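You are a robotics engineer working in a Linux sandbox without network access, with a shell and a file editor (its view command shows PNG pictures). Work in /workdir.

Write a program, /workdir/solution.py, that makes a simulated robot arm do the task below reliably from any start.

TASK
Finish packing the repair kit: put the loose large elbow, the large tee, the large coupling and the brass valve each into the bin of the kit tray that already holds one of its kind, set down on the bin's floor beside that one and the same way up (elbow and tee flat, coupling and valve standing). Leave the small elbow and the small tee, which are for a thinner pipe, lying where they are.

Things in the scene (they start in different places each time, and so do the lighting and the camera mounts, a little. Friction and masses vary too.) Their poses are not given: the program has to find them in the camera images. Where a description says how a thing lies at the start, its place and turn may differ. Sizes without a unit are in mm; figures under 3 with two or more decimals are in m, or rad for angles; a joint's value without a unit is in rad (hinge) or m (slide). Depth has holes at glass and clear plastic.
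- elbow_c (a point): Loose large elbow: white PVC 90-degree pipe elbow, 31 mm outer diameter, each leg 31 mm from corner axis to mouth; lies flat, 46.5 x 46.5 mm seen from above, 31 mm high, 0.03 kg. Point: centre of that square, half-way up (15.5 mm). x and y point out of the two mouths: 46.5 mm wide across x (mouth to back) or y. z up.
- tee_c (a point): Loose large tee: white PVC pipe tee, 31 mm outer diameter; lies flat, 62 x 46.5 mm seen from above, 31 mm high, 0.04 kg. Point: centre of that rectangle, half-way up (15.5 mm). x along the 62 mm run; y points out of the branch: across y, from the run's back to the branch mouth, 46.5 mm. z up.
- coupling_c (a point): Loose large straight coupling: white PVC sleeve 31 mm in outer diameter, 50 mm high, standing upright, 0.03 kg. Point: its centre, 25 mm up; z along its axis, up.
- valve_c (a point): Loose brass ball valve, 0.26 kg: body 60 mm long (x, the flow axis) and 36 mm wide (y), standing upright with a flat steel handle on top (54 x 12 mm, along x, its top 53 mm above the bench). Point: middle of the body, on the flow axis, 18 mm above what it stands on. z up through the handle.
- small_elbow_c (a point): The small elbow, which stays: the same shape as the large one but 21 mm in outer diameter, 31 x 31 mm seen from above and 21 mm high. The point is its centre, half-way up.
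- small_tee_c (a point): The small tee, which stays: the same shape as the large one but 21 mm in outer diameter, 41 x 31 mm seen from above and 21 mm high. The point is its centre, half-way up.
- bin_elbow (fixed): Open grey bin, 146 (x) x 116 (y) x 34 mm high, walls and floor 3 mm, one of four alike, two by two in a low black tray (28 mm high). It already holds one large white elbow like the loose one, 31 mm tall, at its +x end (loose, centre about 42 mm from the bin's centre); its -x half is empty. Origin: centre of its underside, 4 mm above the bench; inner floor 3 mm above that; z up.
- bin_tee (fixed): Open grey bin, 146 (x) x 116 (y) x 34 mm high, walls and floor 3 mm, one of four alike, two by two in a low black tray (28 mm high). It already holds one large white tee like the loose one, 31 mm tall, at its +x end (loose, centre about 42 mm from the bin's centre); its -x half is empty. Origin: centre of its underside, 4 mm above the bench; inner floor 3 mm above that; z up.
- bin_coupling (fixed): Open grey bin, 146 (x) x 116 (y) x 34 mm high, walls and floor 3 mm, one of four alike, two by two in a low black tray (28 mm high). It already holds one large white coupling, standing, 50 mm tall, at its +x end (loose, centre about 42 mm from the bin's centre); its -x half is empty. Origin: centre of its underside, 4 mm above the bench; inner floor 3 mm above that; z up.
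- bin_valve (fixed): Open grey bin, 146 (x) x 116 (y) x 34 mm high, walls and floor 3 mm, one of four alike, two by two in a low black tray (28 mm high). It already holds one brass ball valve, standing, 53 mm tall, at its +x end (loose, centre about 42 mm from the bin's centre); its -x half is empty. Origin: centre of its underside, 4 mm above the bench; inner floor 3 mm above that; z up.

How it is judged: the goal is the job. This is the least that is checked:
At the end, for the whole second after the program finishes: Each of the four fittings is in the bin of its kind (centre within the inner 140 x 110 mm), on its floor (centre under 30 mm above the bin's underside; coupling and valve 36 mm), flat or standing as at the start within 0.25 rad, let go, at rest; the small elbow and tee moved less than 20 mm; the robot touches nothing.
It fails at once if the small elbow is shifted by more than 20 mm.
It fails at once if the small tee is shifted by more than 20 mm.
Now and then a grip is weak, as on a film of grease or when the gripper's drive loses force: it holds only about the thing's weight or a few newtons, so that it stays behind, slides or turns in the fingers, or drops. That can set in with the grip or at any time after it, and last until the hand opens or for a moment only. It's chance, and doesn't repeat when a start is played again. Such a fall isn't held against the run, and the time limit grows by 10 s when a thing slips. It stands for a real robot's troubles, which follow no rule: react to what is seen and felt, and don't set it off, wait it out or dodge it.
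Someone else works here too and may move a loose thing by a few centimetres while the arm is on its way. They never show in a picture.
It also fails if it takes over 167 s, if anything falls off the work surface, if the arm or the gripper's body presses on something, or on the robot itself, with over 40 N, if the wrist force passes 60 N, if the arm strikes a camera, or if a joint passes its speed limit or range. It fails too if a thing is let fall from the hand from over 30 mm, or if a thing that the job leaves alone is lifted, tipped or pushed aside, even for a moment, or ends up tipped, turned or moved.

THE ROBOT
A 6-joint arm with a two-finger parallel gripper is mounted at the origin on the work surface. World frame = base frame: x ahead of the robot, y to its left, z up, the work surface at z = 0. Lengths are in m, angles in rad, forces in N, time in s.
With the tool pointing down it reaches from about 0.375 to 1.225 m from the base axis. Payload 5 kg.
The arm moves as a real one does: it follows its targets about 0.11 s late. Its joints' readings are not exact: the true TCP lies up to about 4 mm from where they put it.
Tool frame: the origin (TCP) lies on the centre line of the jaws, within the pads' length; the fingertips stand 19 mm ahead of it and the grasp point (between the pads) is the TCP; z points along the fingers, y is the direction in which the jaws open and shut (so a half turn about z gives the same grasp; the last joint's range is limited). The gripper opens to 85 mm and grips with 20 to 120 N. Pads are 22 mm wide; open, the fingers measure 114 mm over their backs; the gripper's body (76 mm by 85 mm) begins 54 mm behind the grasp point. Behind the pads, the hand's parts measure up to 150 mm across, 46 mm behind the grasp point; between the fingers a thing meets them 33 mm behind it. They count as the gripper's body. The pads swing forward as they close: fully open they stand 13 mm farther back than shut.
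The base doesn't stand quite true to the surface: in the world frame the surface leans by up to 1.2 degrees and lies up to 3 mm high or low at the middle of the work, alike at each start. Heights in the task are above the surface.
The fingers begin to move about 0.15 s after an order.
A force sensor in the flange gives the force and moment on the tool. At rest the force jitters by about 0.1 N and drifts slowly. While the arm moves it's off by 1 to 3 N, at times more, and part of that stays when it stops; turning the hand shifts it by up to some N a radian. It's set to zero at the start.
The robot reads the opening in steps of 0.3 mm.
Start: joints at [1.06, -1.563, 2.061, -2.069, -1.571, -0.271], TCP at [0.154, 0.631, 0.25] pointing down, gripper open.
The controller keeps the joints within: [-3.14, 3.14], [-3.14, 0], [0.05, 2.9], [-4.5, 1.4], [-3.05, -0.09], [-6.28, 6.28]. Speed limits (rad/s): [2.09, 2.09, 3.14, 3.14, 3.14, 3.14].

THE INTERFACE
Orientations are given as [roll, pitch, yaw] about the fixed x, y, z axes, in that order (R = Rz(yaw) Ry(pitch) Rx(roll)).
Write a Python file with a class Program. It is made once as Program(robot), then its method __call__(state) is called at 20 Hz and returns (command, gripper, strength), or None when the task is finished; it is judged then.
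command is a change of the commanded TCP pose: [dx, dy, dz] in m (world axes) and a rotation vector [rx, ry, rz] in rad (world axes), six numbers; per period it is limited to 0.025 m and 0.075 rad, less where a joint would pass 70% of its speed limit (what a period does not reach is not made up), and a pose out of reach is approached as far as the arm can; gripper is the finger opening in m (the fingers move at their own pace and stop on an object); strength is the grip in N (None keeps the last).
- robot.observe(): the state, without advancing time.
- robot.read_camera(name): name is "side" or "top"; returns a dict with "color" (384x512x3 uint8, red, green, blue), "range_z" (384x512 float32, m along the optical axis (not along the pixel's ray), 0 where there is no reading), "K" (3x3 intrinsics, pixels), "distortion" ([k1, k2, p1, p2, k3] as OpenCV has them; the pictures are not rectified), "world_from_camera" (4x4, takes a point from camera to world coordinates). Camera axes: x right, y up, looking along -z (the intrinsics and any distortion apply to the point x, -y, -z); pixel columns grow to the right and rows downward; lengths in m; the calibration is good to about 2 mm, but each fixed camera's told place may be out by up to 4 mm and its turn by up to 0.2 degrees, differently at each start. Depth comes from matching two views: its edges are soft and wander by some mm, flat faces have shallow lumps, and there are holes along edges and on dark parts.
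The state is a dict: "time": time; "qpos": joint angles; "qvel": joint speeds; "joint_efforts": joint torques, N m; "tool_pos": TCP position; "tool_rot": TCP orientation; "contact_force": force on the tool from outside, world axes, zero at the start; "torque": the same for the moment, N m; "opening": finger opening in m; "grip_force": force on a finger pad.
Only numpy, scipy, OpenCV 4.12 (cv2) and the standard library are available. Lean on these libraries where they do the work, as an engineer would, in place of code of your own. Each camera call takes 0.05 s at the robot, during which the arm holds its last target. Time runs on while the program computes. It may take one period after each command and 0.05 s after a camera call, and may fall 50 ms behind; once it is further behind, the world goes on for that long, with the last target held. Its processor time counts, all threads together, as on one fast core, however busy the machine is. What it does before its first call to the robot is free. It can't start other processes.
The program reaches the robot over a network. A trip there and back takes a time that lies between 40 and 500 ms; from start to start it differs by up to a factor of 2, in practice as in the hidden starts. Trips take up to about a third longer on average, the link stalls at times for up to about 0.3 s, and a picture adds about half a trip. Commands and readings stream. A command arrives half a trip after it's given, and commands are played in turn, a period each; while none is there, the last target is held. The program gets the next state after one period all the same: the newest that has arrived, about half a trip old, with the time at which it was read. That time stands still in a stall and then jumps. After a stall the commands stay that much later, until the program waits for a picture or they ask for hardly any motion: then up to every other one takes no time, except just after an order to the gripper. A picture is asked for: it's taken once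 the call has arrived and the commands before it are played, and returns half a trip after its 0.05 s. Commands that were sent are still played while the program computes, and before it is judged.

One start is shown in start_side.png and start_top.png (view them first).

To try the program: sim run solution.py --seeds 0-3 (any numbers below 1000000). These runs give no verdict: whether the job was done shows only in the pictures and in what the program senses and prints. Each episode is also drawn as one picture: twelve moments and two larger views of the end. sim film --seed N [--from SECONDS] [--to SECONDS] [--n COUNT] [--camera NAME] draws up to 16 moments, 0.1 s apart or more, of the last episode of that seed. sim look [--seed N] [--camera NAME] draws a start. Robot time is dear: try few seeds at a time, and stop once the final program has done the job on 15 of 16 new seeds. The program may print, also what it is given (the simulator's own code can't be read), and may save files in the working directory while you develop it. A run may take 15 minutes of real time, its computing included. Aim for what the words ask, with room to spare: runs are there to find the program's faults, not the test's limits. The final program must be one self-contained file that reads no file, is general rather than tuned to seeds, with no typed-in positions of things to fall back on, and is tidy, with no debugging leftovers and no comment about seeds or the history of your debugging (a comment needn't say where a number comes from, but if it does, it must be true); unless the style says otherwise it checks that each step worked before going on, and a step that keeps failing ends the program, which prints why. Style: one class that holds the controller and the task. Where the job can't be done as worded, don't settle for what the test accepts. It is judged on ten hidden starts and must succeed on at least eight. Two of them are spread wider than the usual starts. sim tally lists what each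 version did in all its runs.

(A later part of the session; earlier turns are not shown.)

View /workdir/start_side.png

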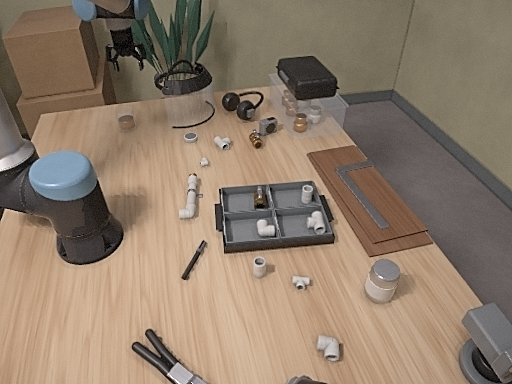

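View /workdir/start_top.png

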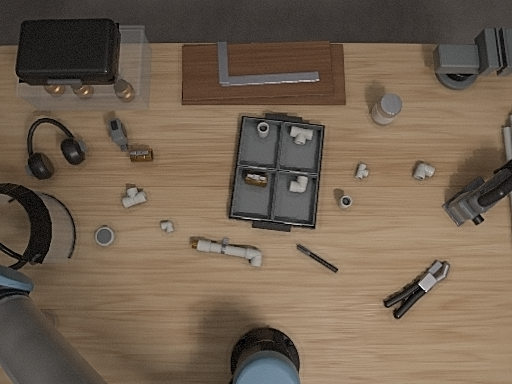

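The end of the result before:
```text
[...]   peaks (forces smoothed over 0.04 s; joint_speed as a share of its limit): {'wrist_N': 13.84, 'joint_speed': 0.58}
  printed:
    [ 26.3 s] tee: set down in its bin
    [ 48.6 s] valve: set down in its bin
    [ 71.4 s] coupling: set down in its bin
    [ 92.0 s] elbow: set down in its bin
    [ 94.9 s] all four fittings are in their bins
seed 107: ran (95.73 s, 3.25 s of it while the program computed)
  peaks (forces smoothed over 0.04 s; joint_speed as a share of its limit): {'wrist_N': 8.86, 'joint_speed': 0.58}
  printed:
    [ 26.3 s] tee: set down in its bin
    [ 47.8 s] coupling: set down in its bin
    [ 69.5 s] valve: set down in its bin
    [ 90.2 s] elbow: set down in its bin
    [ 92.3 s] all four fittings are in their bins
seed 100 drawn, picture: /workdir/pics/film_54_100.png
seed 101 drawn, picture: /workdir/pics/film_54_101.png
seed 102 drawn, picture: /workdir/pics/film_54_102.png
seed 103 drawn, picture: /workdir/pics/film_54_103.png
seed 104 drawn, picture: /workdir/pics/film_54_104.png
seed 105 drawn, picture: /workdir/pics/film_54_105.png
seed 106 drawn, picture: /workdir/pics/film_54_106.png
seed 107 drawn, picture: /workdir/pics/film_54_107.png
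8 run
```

```bash
cd /workdir; cat > ends.py <<'E'
import sys,glob,cv2,numpy as np,os
o=[]
for s in range(int(sys.argv[1]),int(sys.argv[2])+1):
    im=cv2.imread(max(glob.glob('pics/film_*_%d.png'%s),key=os.path.getmtime))
    t=np.hstack([im[675+90:675+340,120:520],im[675+130:675+380,600+190:600+470]]);t=cv2.resize(t,None,fx=1.4,fy=1.4,interpolation=cv2.INTER_CUBIC)
    cv2.putText(t,str(s),(5,25),0,.9,(0,255,255),2);o.append(t)
cv2.imwrite('m.png',np.vstack([np.hstack(o[i:i+2]) for i in range(0,len(o),2)]))
E
python3 ends.py 100 107; sim film --seed 103 --from 14 --to 27 --n 16
```

View /workdir/m.png

View /workdir/pics/part_3_103.png

```text
picture: /workdir/pics/part_3_103.png
```

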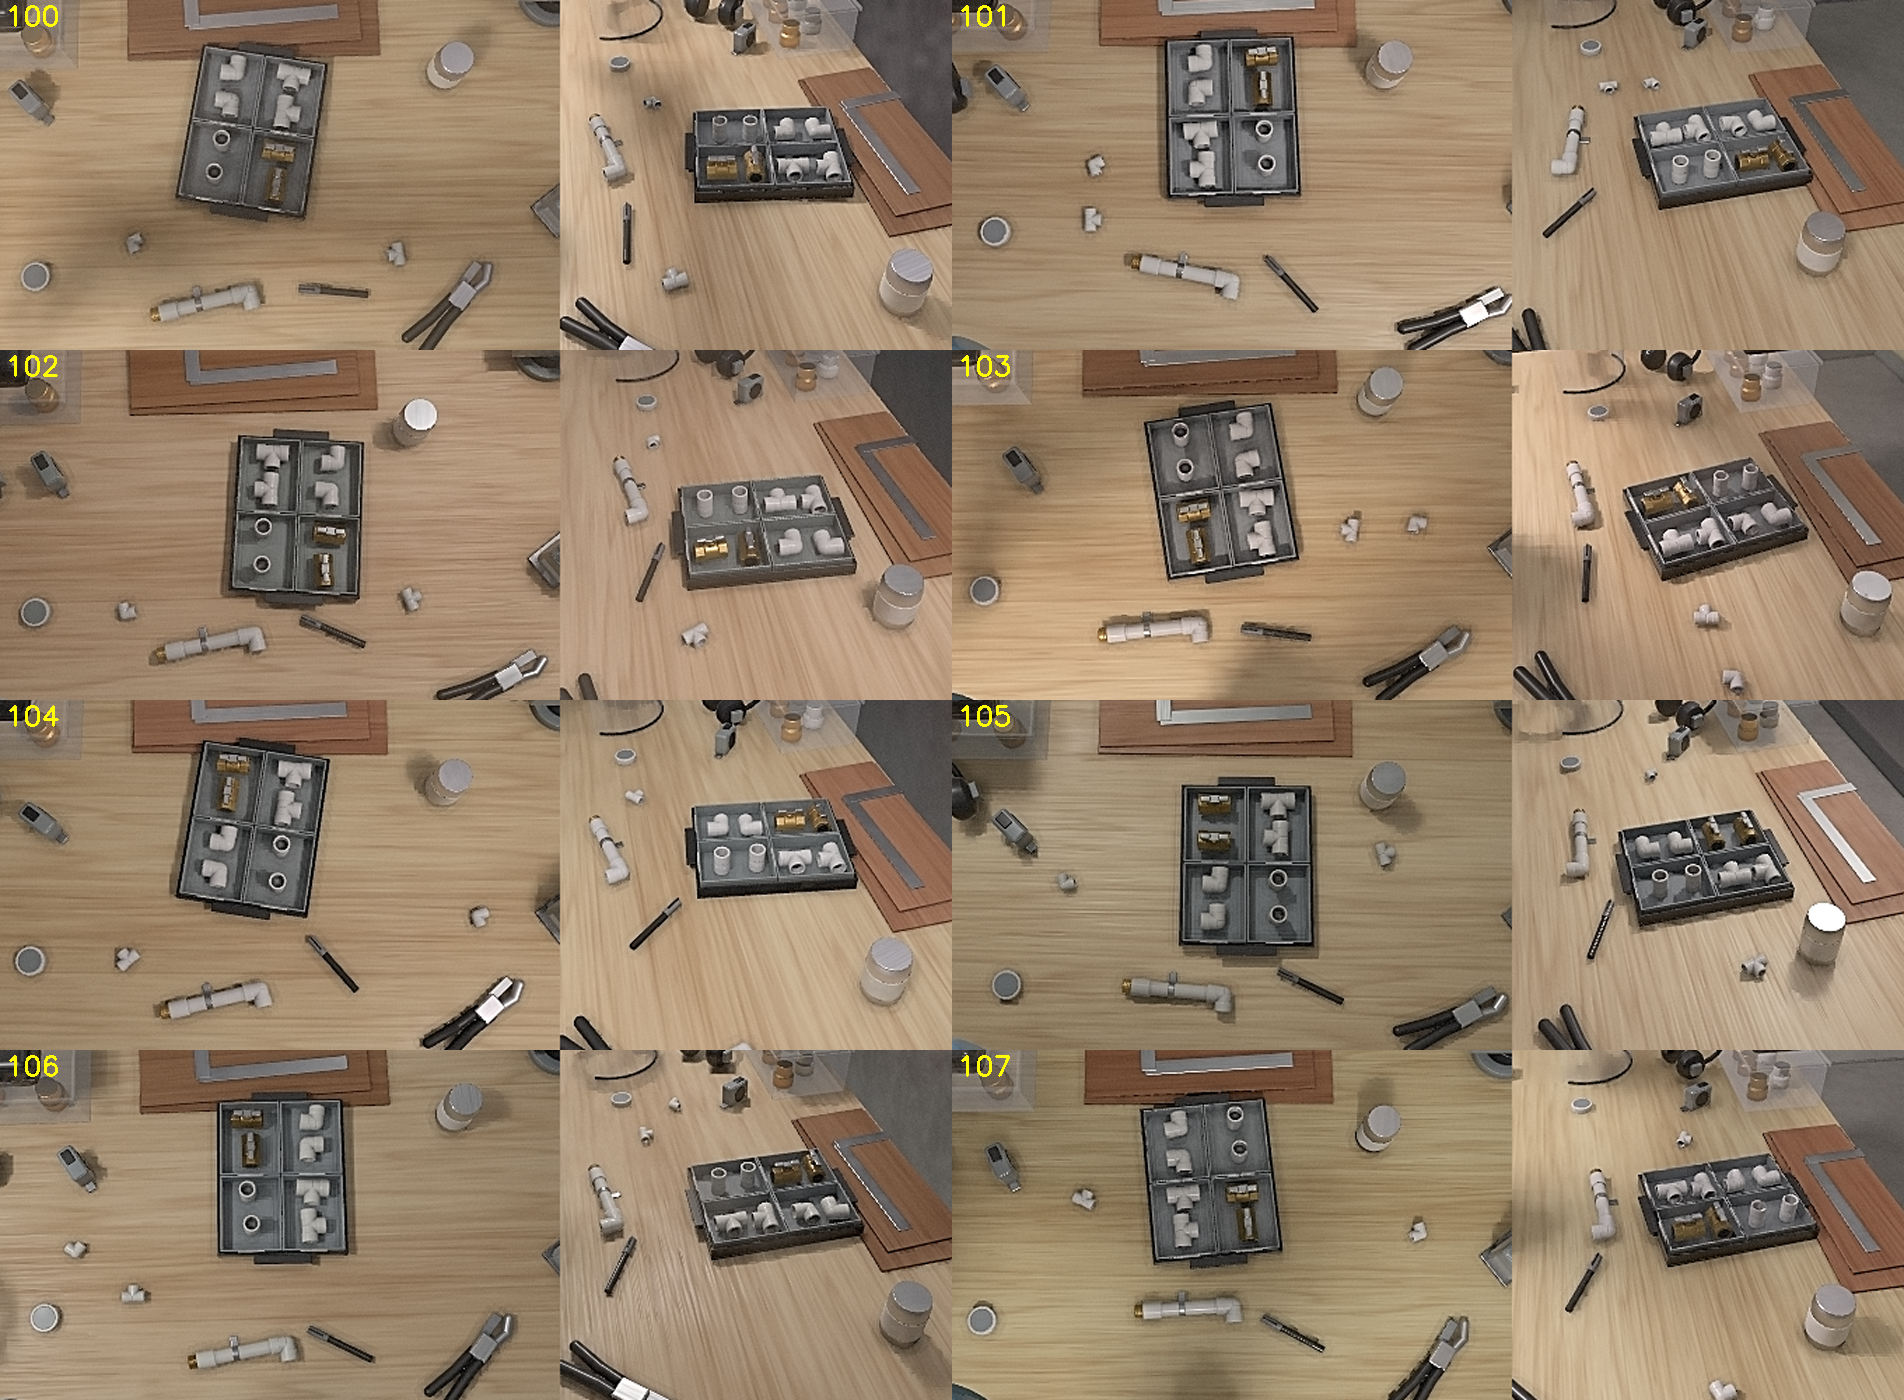

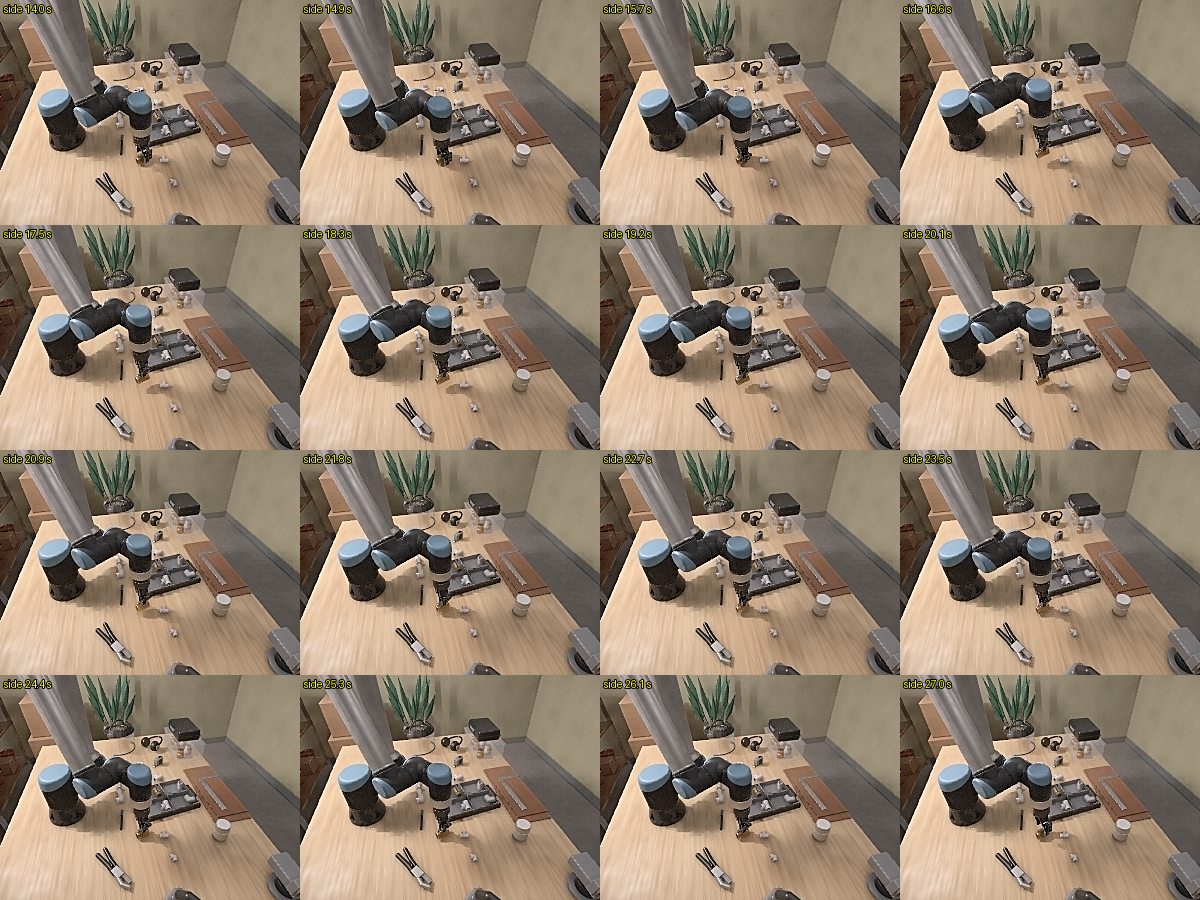

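```bash
cd /workdir; sim run solution.py --seeds 108-115 | grep -v "drawn\|printed"; python3 ends.py 108 115; sim tally | tail -5
```

View /workdir/m.png

```text
seed 108: ran (102.39 s, 3.8 s of it while the program computed)
  peaks (forces smoothed over 0.04 s; joint_speed as a share of its limit): {'wrist_N': 13.31, 'joint_speed': 0.6}; upsets: ['elbow was moved 27 mm at 34.3 s']
    [ 26.6 s] coupling: set down in its bin
    [ 48.0 s] tee: set down in its bin
    [ 72.5 s] valve: set down in its bin
    [ 96.0 s] elbow: set down in its bin
    [ 98.7 s] all four fittings are in their bins
seed 109: ran (100.48 s, 3.54 s of it while the program computed)
  peaks (forces smoothed over 0.04 s; joint_speed as a share of its limit): {'wrist_N': 47.25, 'joint_speed': 0.58}
    [ 26.3 s] coupling: set down in its bin
    [ 47.3 s] tee: set down in its bin
    [ 65.2 s] elbow: set down in its bin
    [ 77.7 s] valve: it slipped from the fingers
    [ 95.9 s] valve: set down in its bin
    [ 97.5 s] all four fittings are in their bins
seed 110: ran (98.72 s, 2.77 s of it while the program computed)
  peaks (forces smoothed over 0.04 s; joint_speed as a share of its limit): {'wrist_N': 11.85, 'joint_speed': 0.57}
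    [ 26.2 s] coupling: set down in its bin
    [ 48.0 s] elbow: set down in its bin
    [ 69.6 s] tee: set down in its bin
    [ 92.6 s] valve: set down in its bin
    [ 95.2 s] all four fittings are in their bins
seed 111: ran (92.3 s, 3.78 s of it while the program computed)
  peaks (forces smoothed over 0.04 s; joint_speed as a share of its limit): {'wrist_N': 14.48, 'joint_speed': 0.58}
    [ 27.1 s] coupling: set down in its bin
    [ 46.7 s] tee: set down in its bin
    [ 65.7 s] elbow: set down in its bin
    [ 86.3 s] valve: set down in its bin
    [ 88.8 s] all four fittings are in their bins
seed 112: stopped at 82.50 s: the force at the wrist passed 60 N (82.5 s, 3.02 s of it while the program computed)
  peaks (forces smoothed over 0.04 s; joint_speed as a share of its limit): {'wrist_N': 61.57, 'joint_speed': 0.58}
    [ 15.6 s] poor grip: 47 mm at 1 N
    [ 24.7 s] elbow: set down in its bin
    [ 45.4 s] coupling: set down in its bin
    [ 66.0 s] valve: set down in its bin
seed 113: ran (95.95 s, 2.86 s of it while the program computed)
  peaks (forces smoothed over 0.04 s; joint_speed as a share of its limit): {'wrist_N': 15.67, 'joint_speed': 0.59}
    [ 25.7 s] coupling: set down in its bin
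    [ 46.0 s] tee: set down in its bin
    [ 65.5 s] elbow: set down in its bin
    [ 90.2 s] valve: set down in its bin
    [ 92.5 s] all four fittings are in their bins
seed 114: ran (113.3 s, 3.48 s of it while the program computed)
  peaks (forces smoothed over 0.04 s; joint_speed as a share of its limit): {'wrist_N': 13.84, 'joint_speed': 0.58}
    [ 24.1 s] tee: set down in its bin
    [ 38.0 s] poor grip: 31 mm at 9 N
    [ 40.9 s] coupling: it slipped from the fingers
    [ 62.4 s] valve: set down in its bin
    [ 83.3 s] elbow: set down in its bin
    [107.6 s] coupling: set down in its bin
    [110.0 s] all four fittings are in their bins
seed 115: stopped at 45.75 s: the force at the wrist passed 60 N (45.75 s, 2.47 s of it while the program computed)
  peaks (forces smoothed over 0.04 s; joint_speed as a share of its limit): {'wrist_N': 64.18, 'joint_speed': 0.58}
    [ 27.6 s] coupling: set down in its bin
8 run
version 8, dev.py: 4 runs, on seeds 3-6; peak wrist force 33 N, highest fall 0 mm, largest shift of a thing to be left alone 0 mm
version 9, dev.py: 6 runs, on seeds 7-12; peak wrist force 15 N, highest fall 0 mm, largest shift of a thing to be left alone 0 mm
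version 10, dev3.py: 2 runs, on seeds 30-31; peak wrist force 64 N, highest fall 45 mm, largest shift of a thing to be left alone 7 mm
version 11, dev3.py: 6 runs, on seeds 30-35; peak wrist force 24 N, highest fall 70 mm, largest shift of a thing to be left alone 10 mm
version 12, solution.py as it stands: 16 runs, on seeds 100-115; peak wrist force 64 N, highest fall 0 mm, largest shift of a thing to be left alone 0 mm
```

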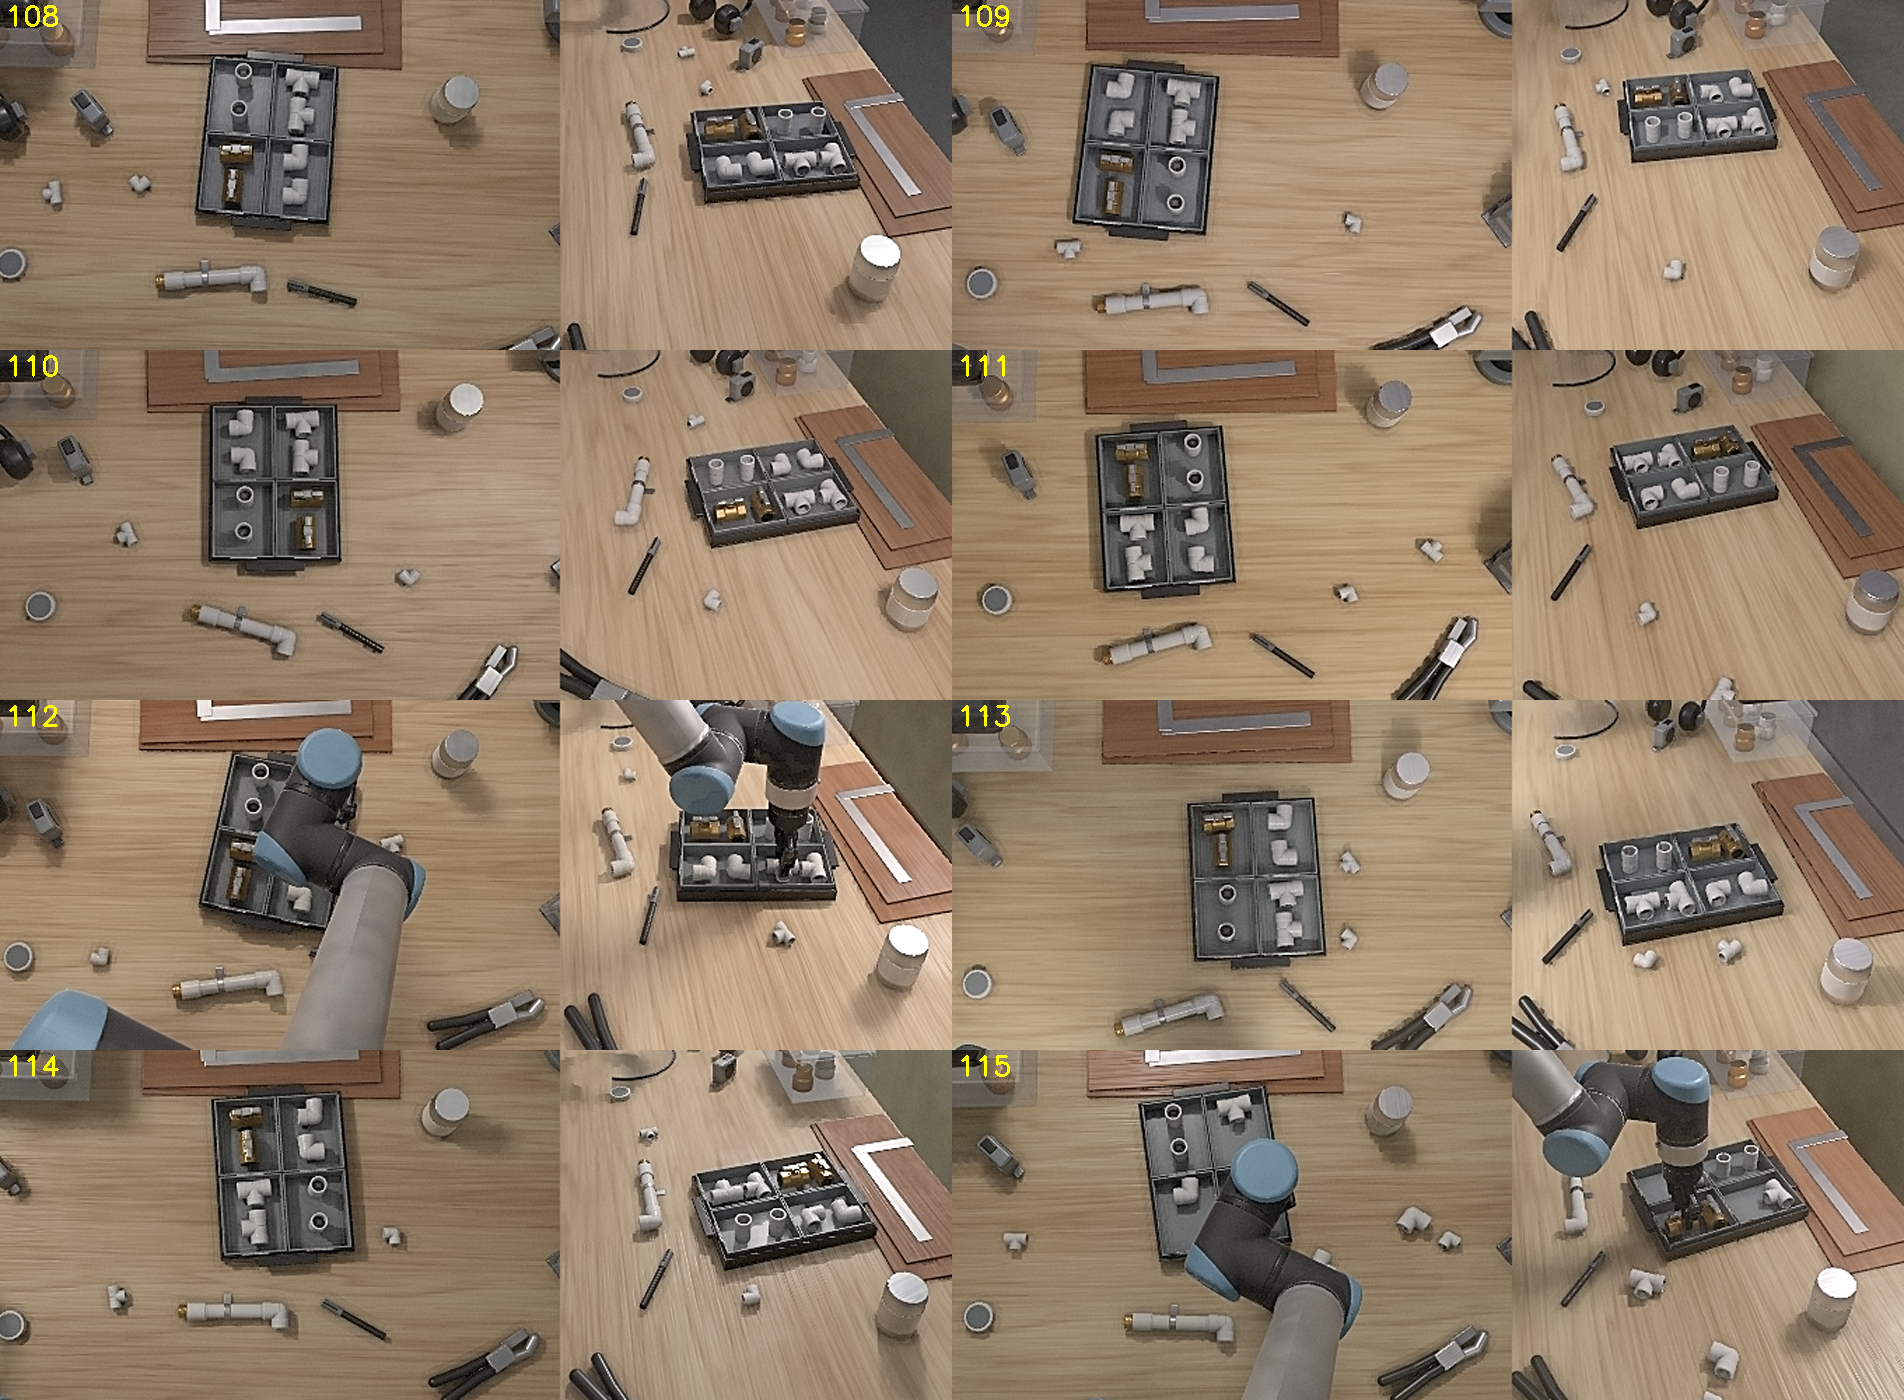

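```bash
cd /workdir; sim film --seed 112 --from 79.5 --to 82.5 --n 16; sim film --seed 115 --from 42.75 --to 45.75 --n 16; python3 - <<'E'
import cv2,glob,numpy as np,os
o=[]
for s,(x,y) in ((112,(140,85)),(115,(115,85))):
    im=cv2.imread(max(glob.glob('pics/part_*_%d.png'%s),key=os.path.getmtime))
    t=[cv2.resize(im[r*225+y:r*225+y+60,c*300+x:c*300+x+60],None,fx=4,fy=4,interpolation=cv2.INTER_CUBIC) for r in range(4) for c in range(4)]
    o+=[np.hstack(t[:8]),np.hstack(t[8:])]
cv2.imwrite('m.png',np.vstack(o))
E
```

View /workdir/m.png

```text
picture: /workdir/pics/part_4_112.png
picture: /workdir/pics/part_5_115.png
```

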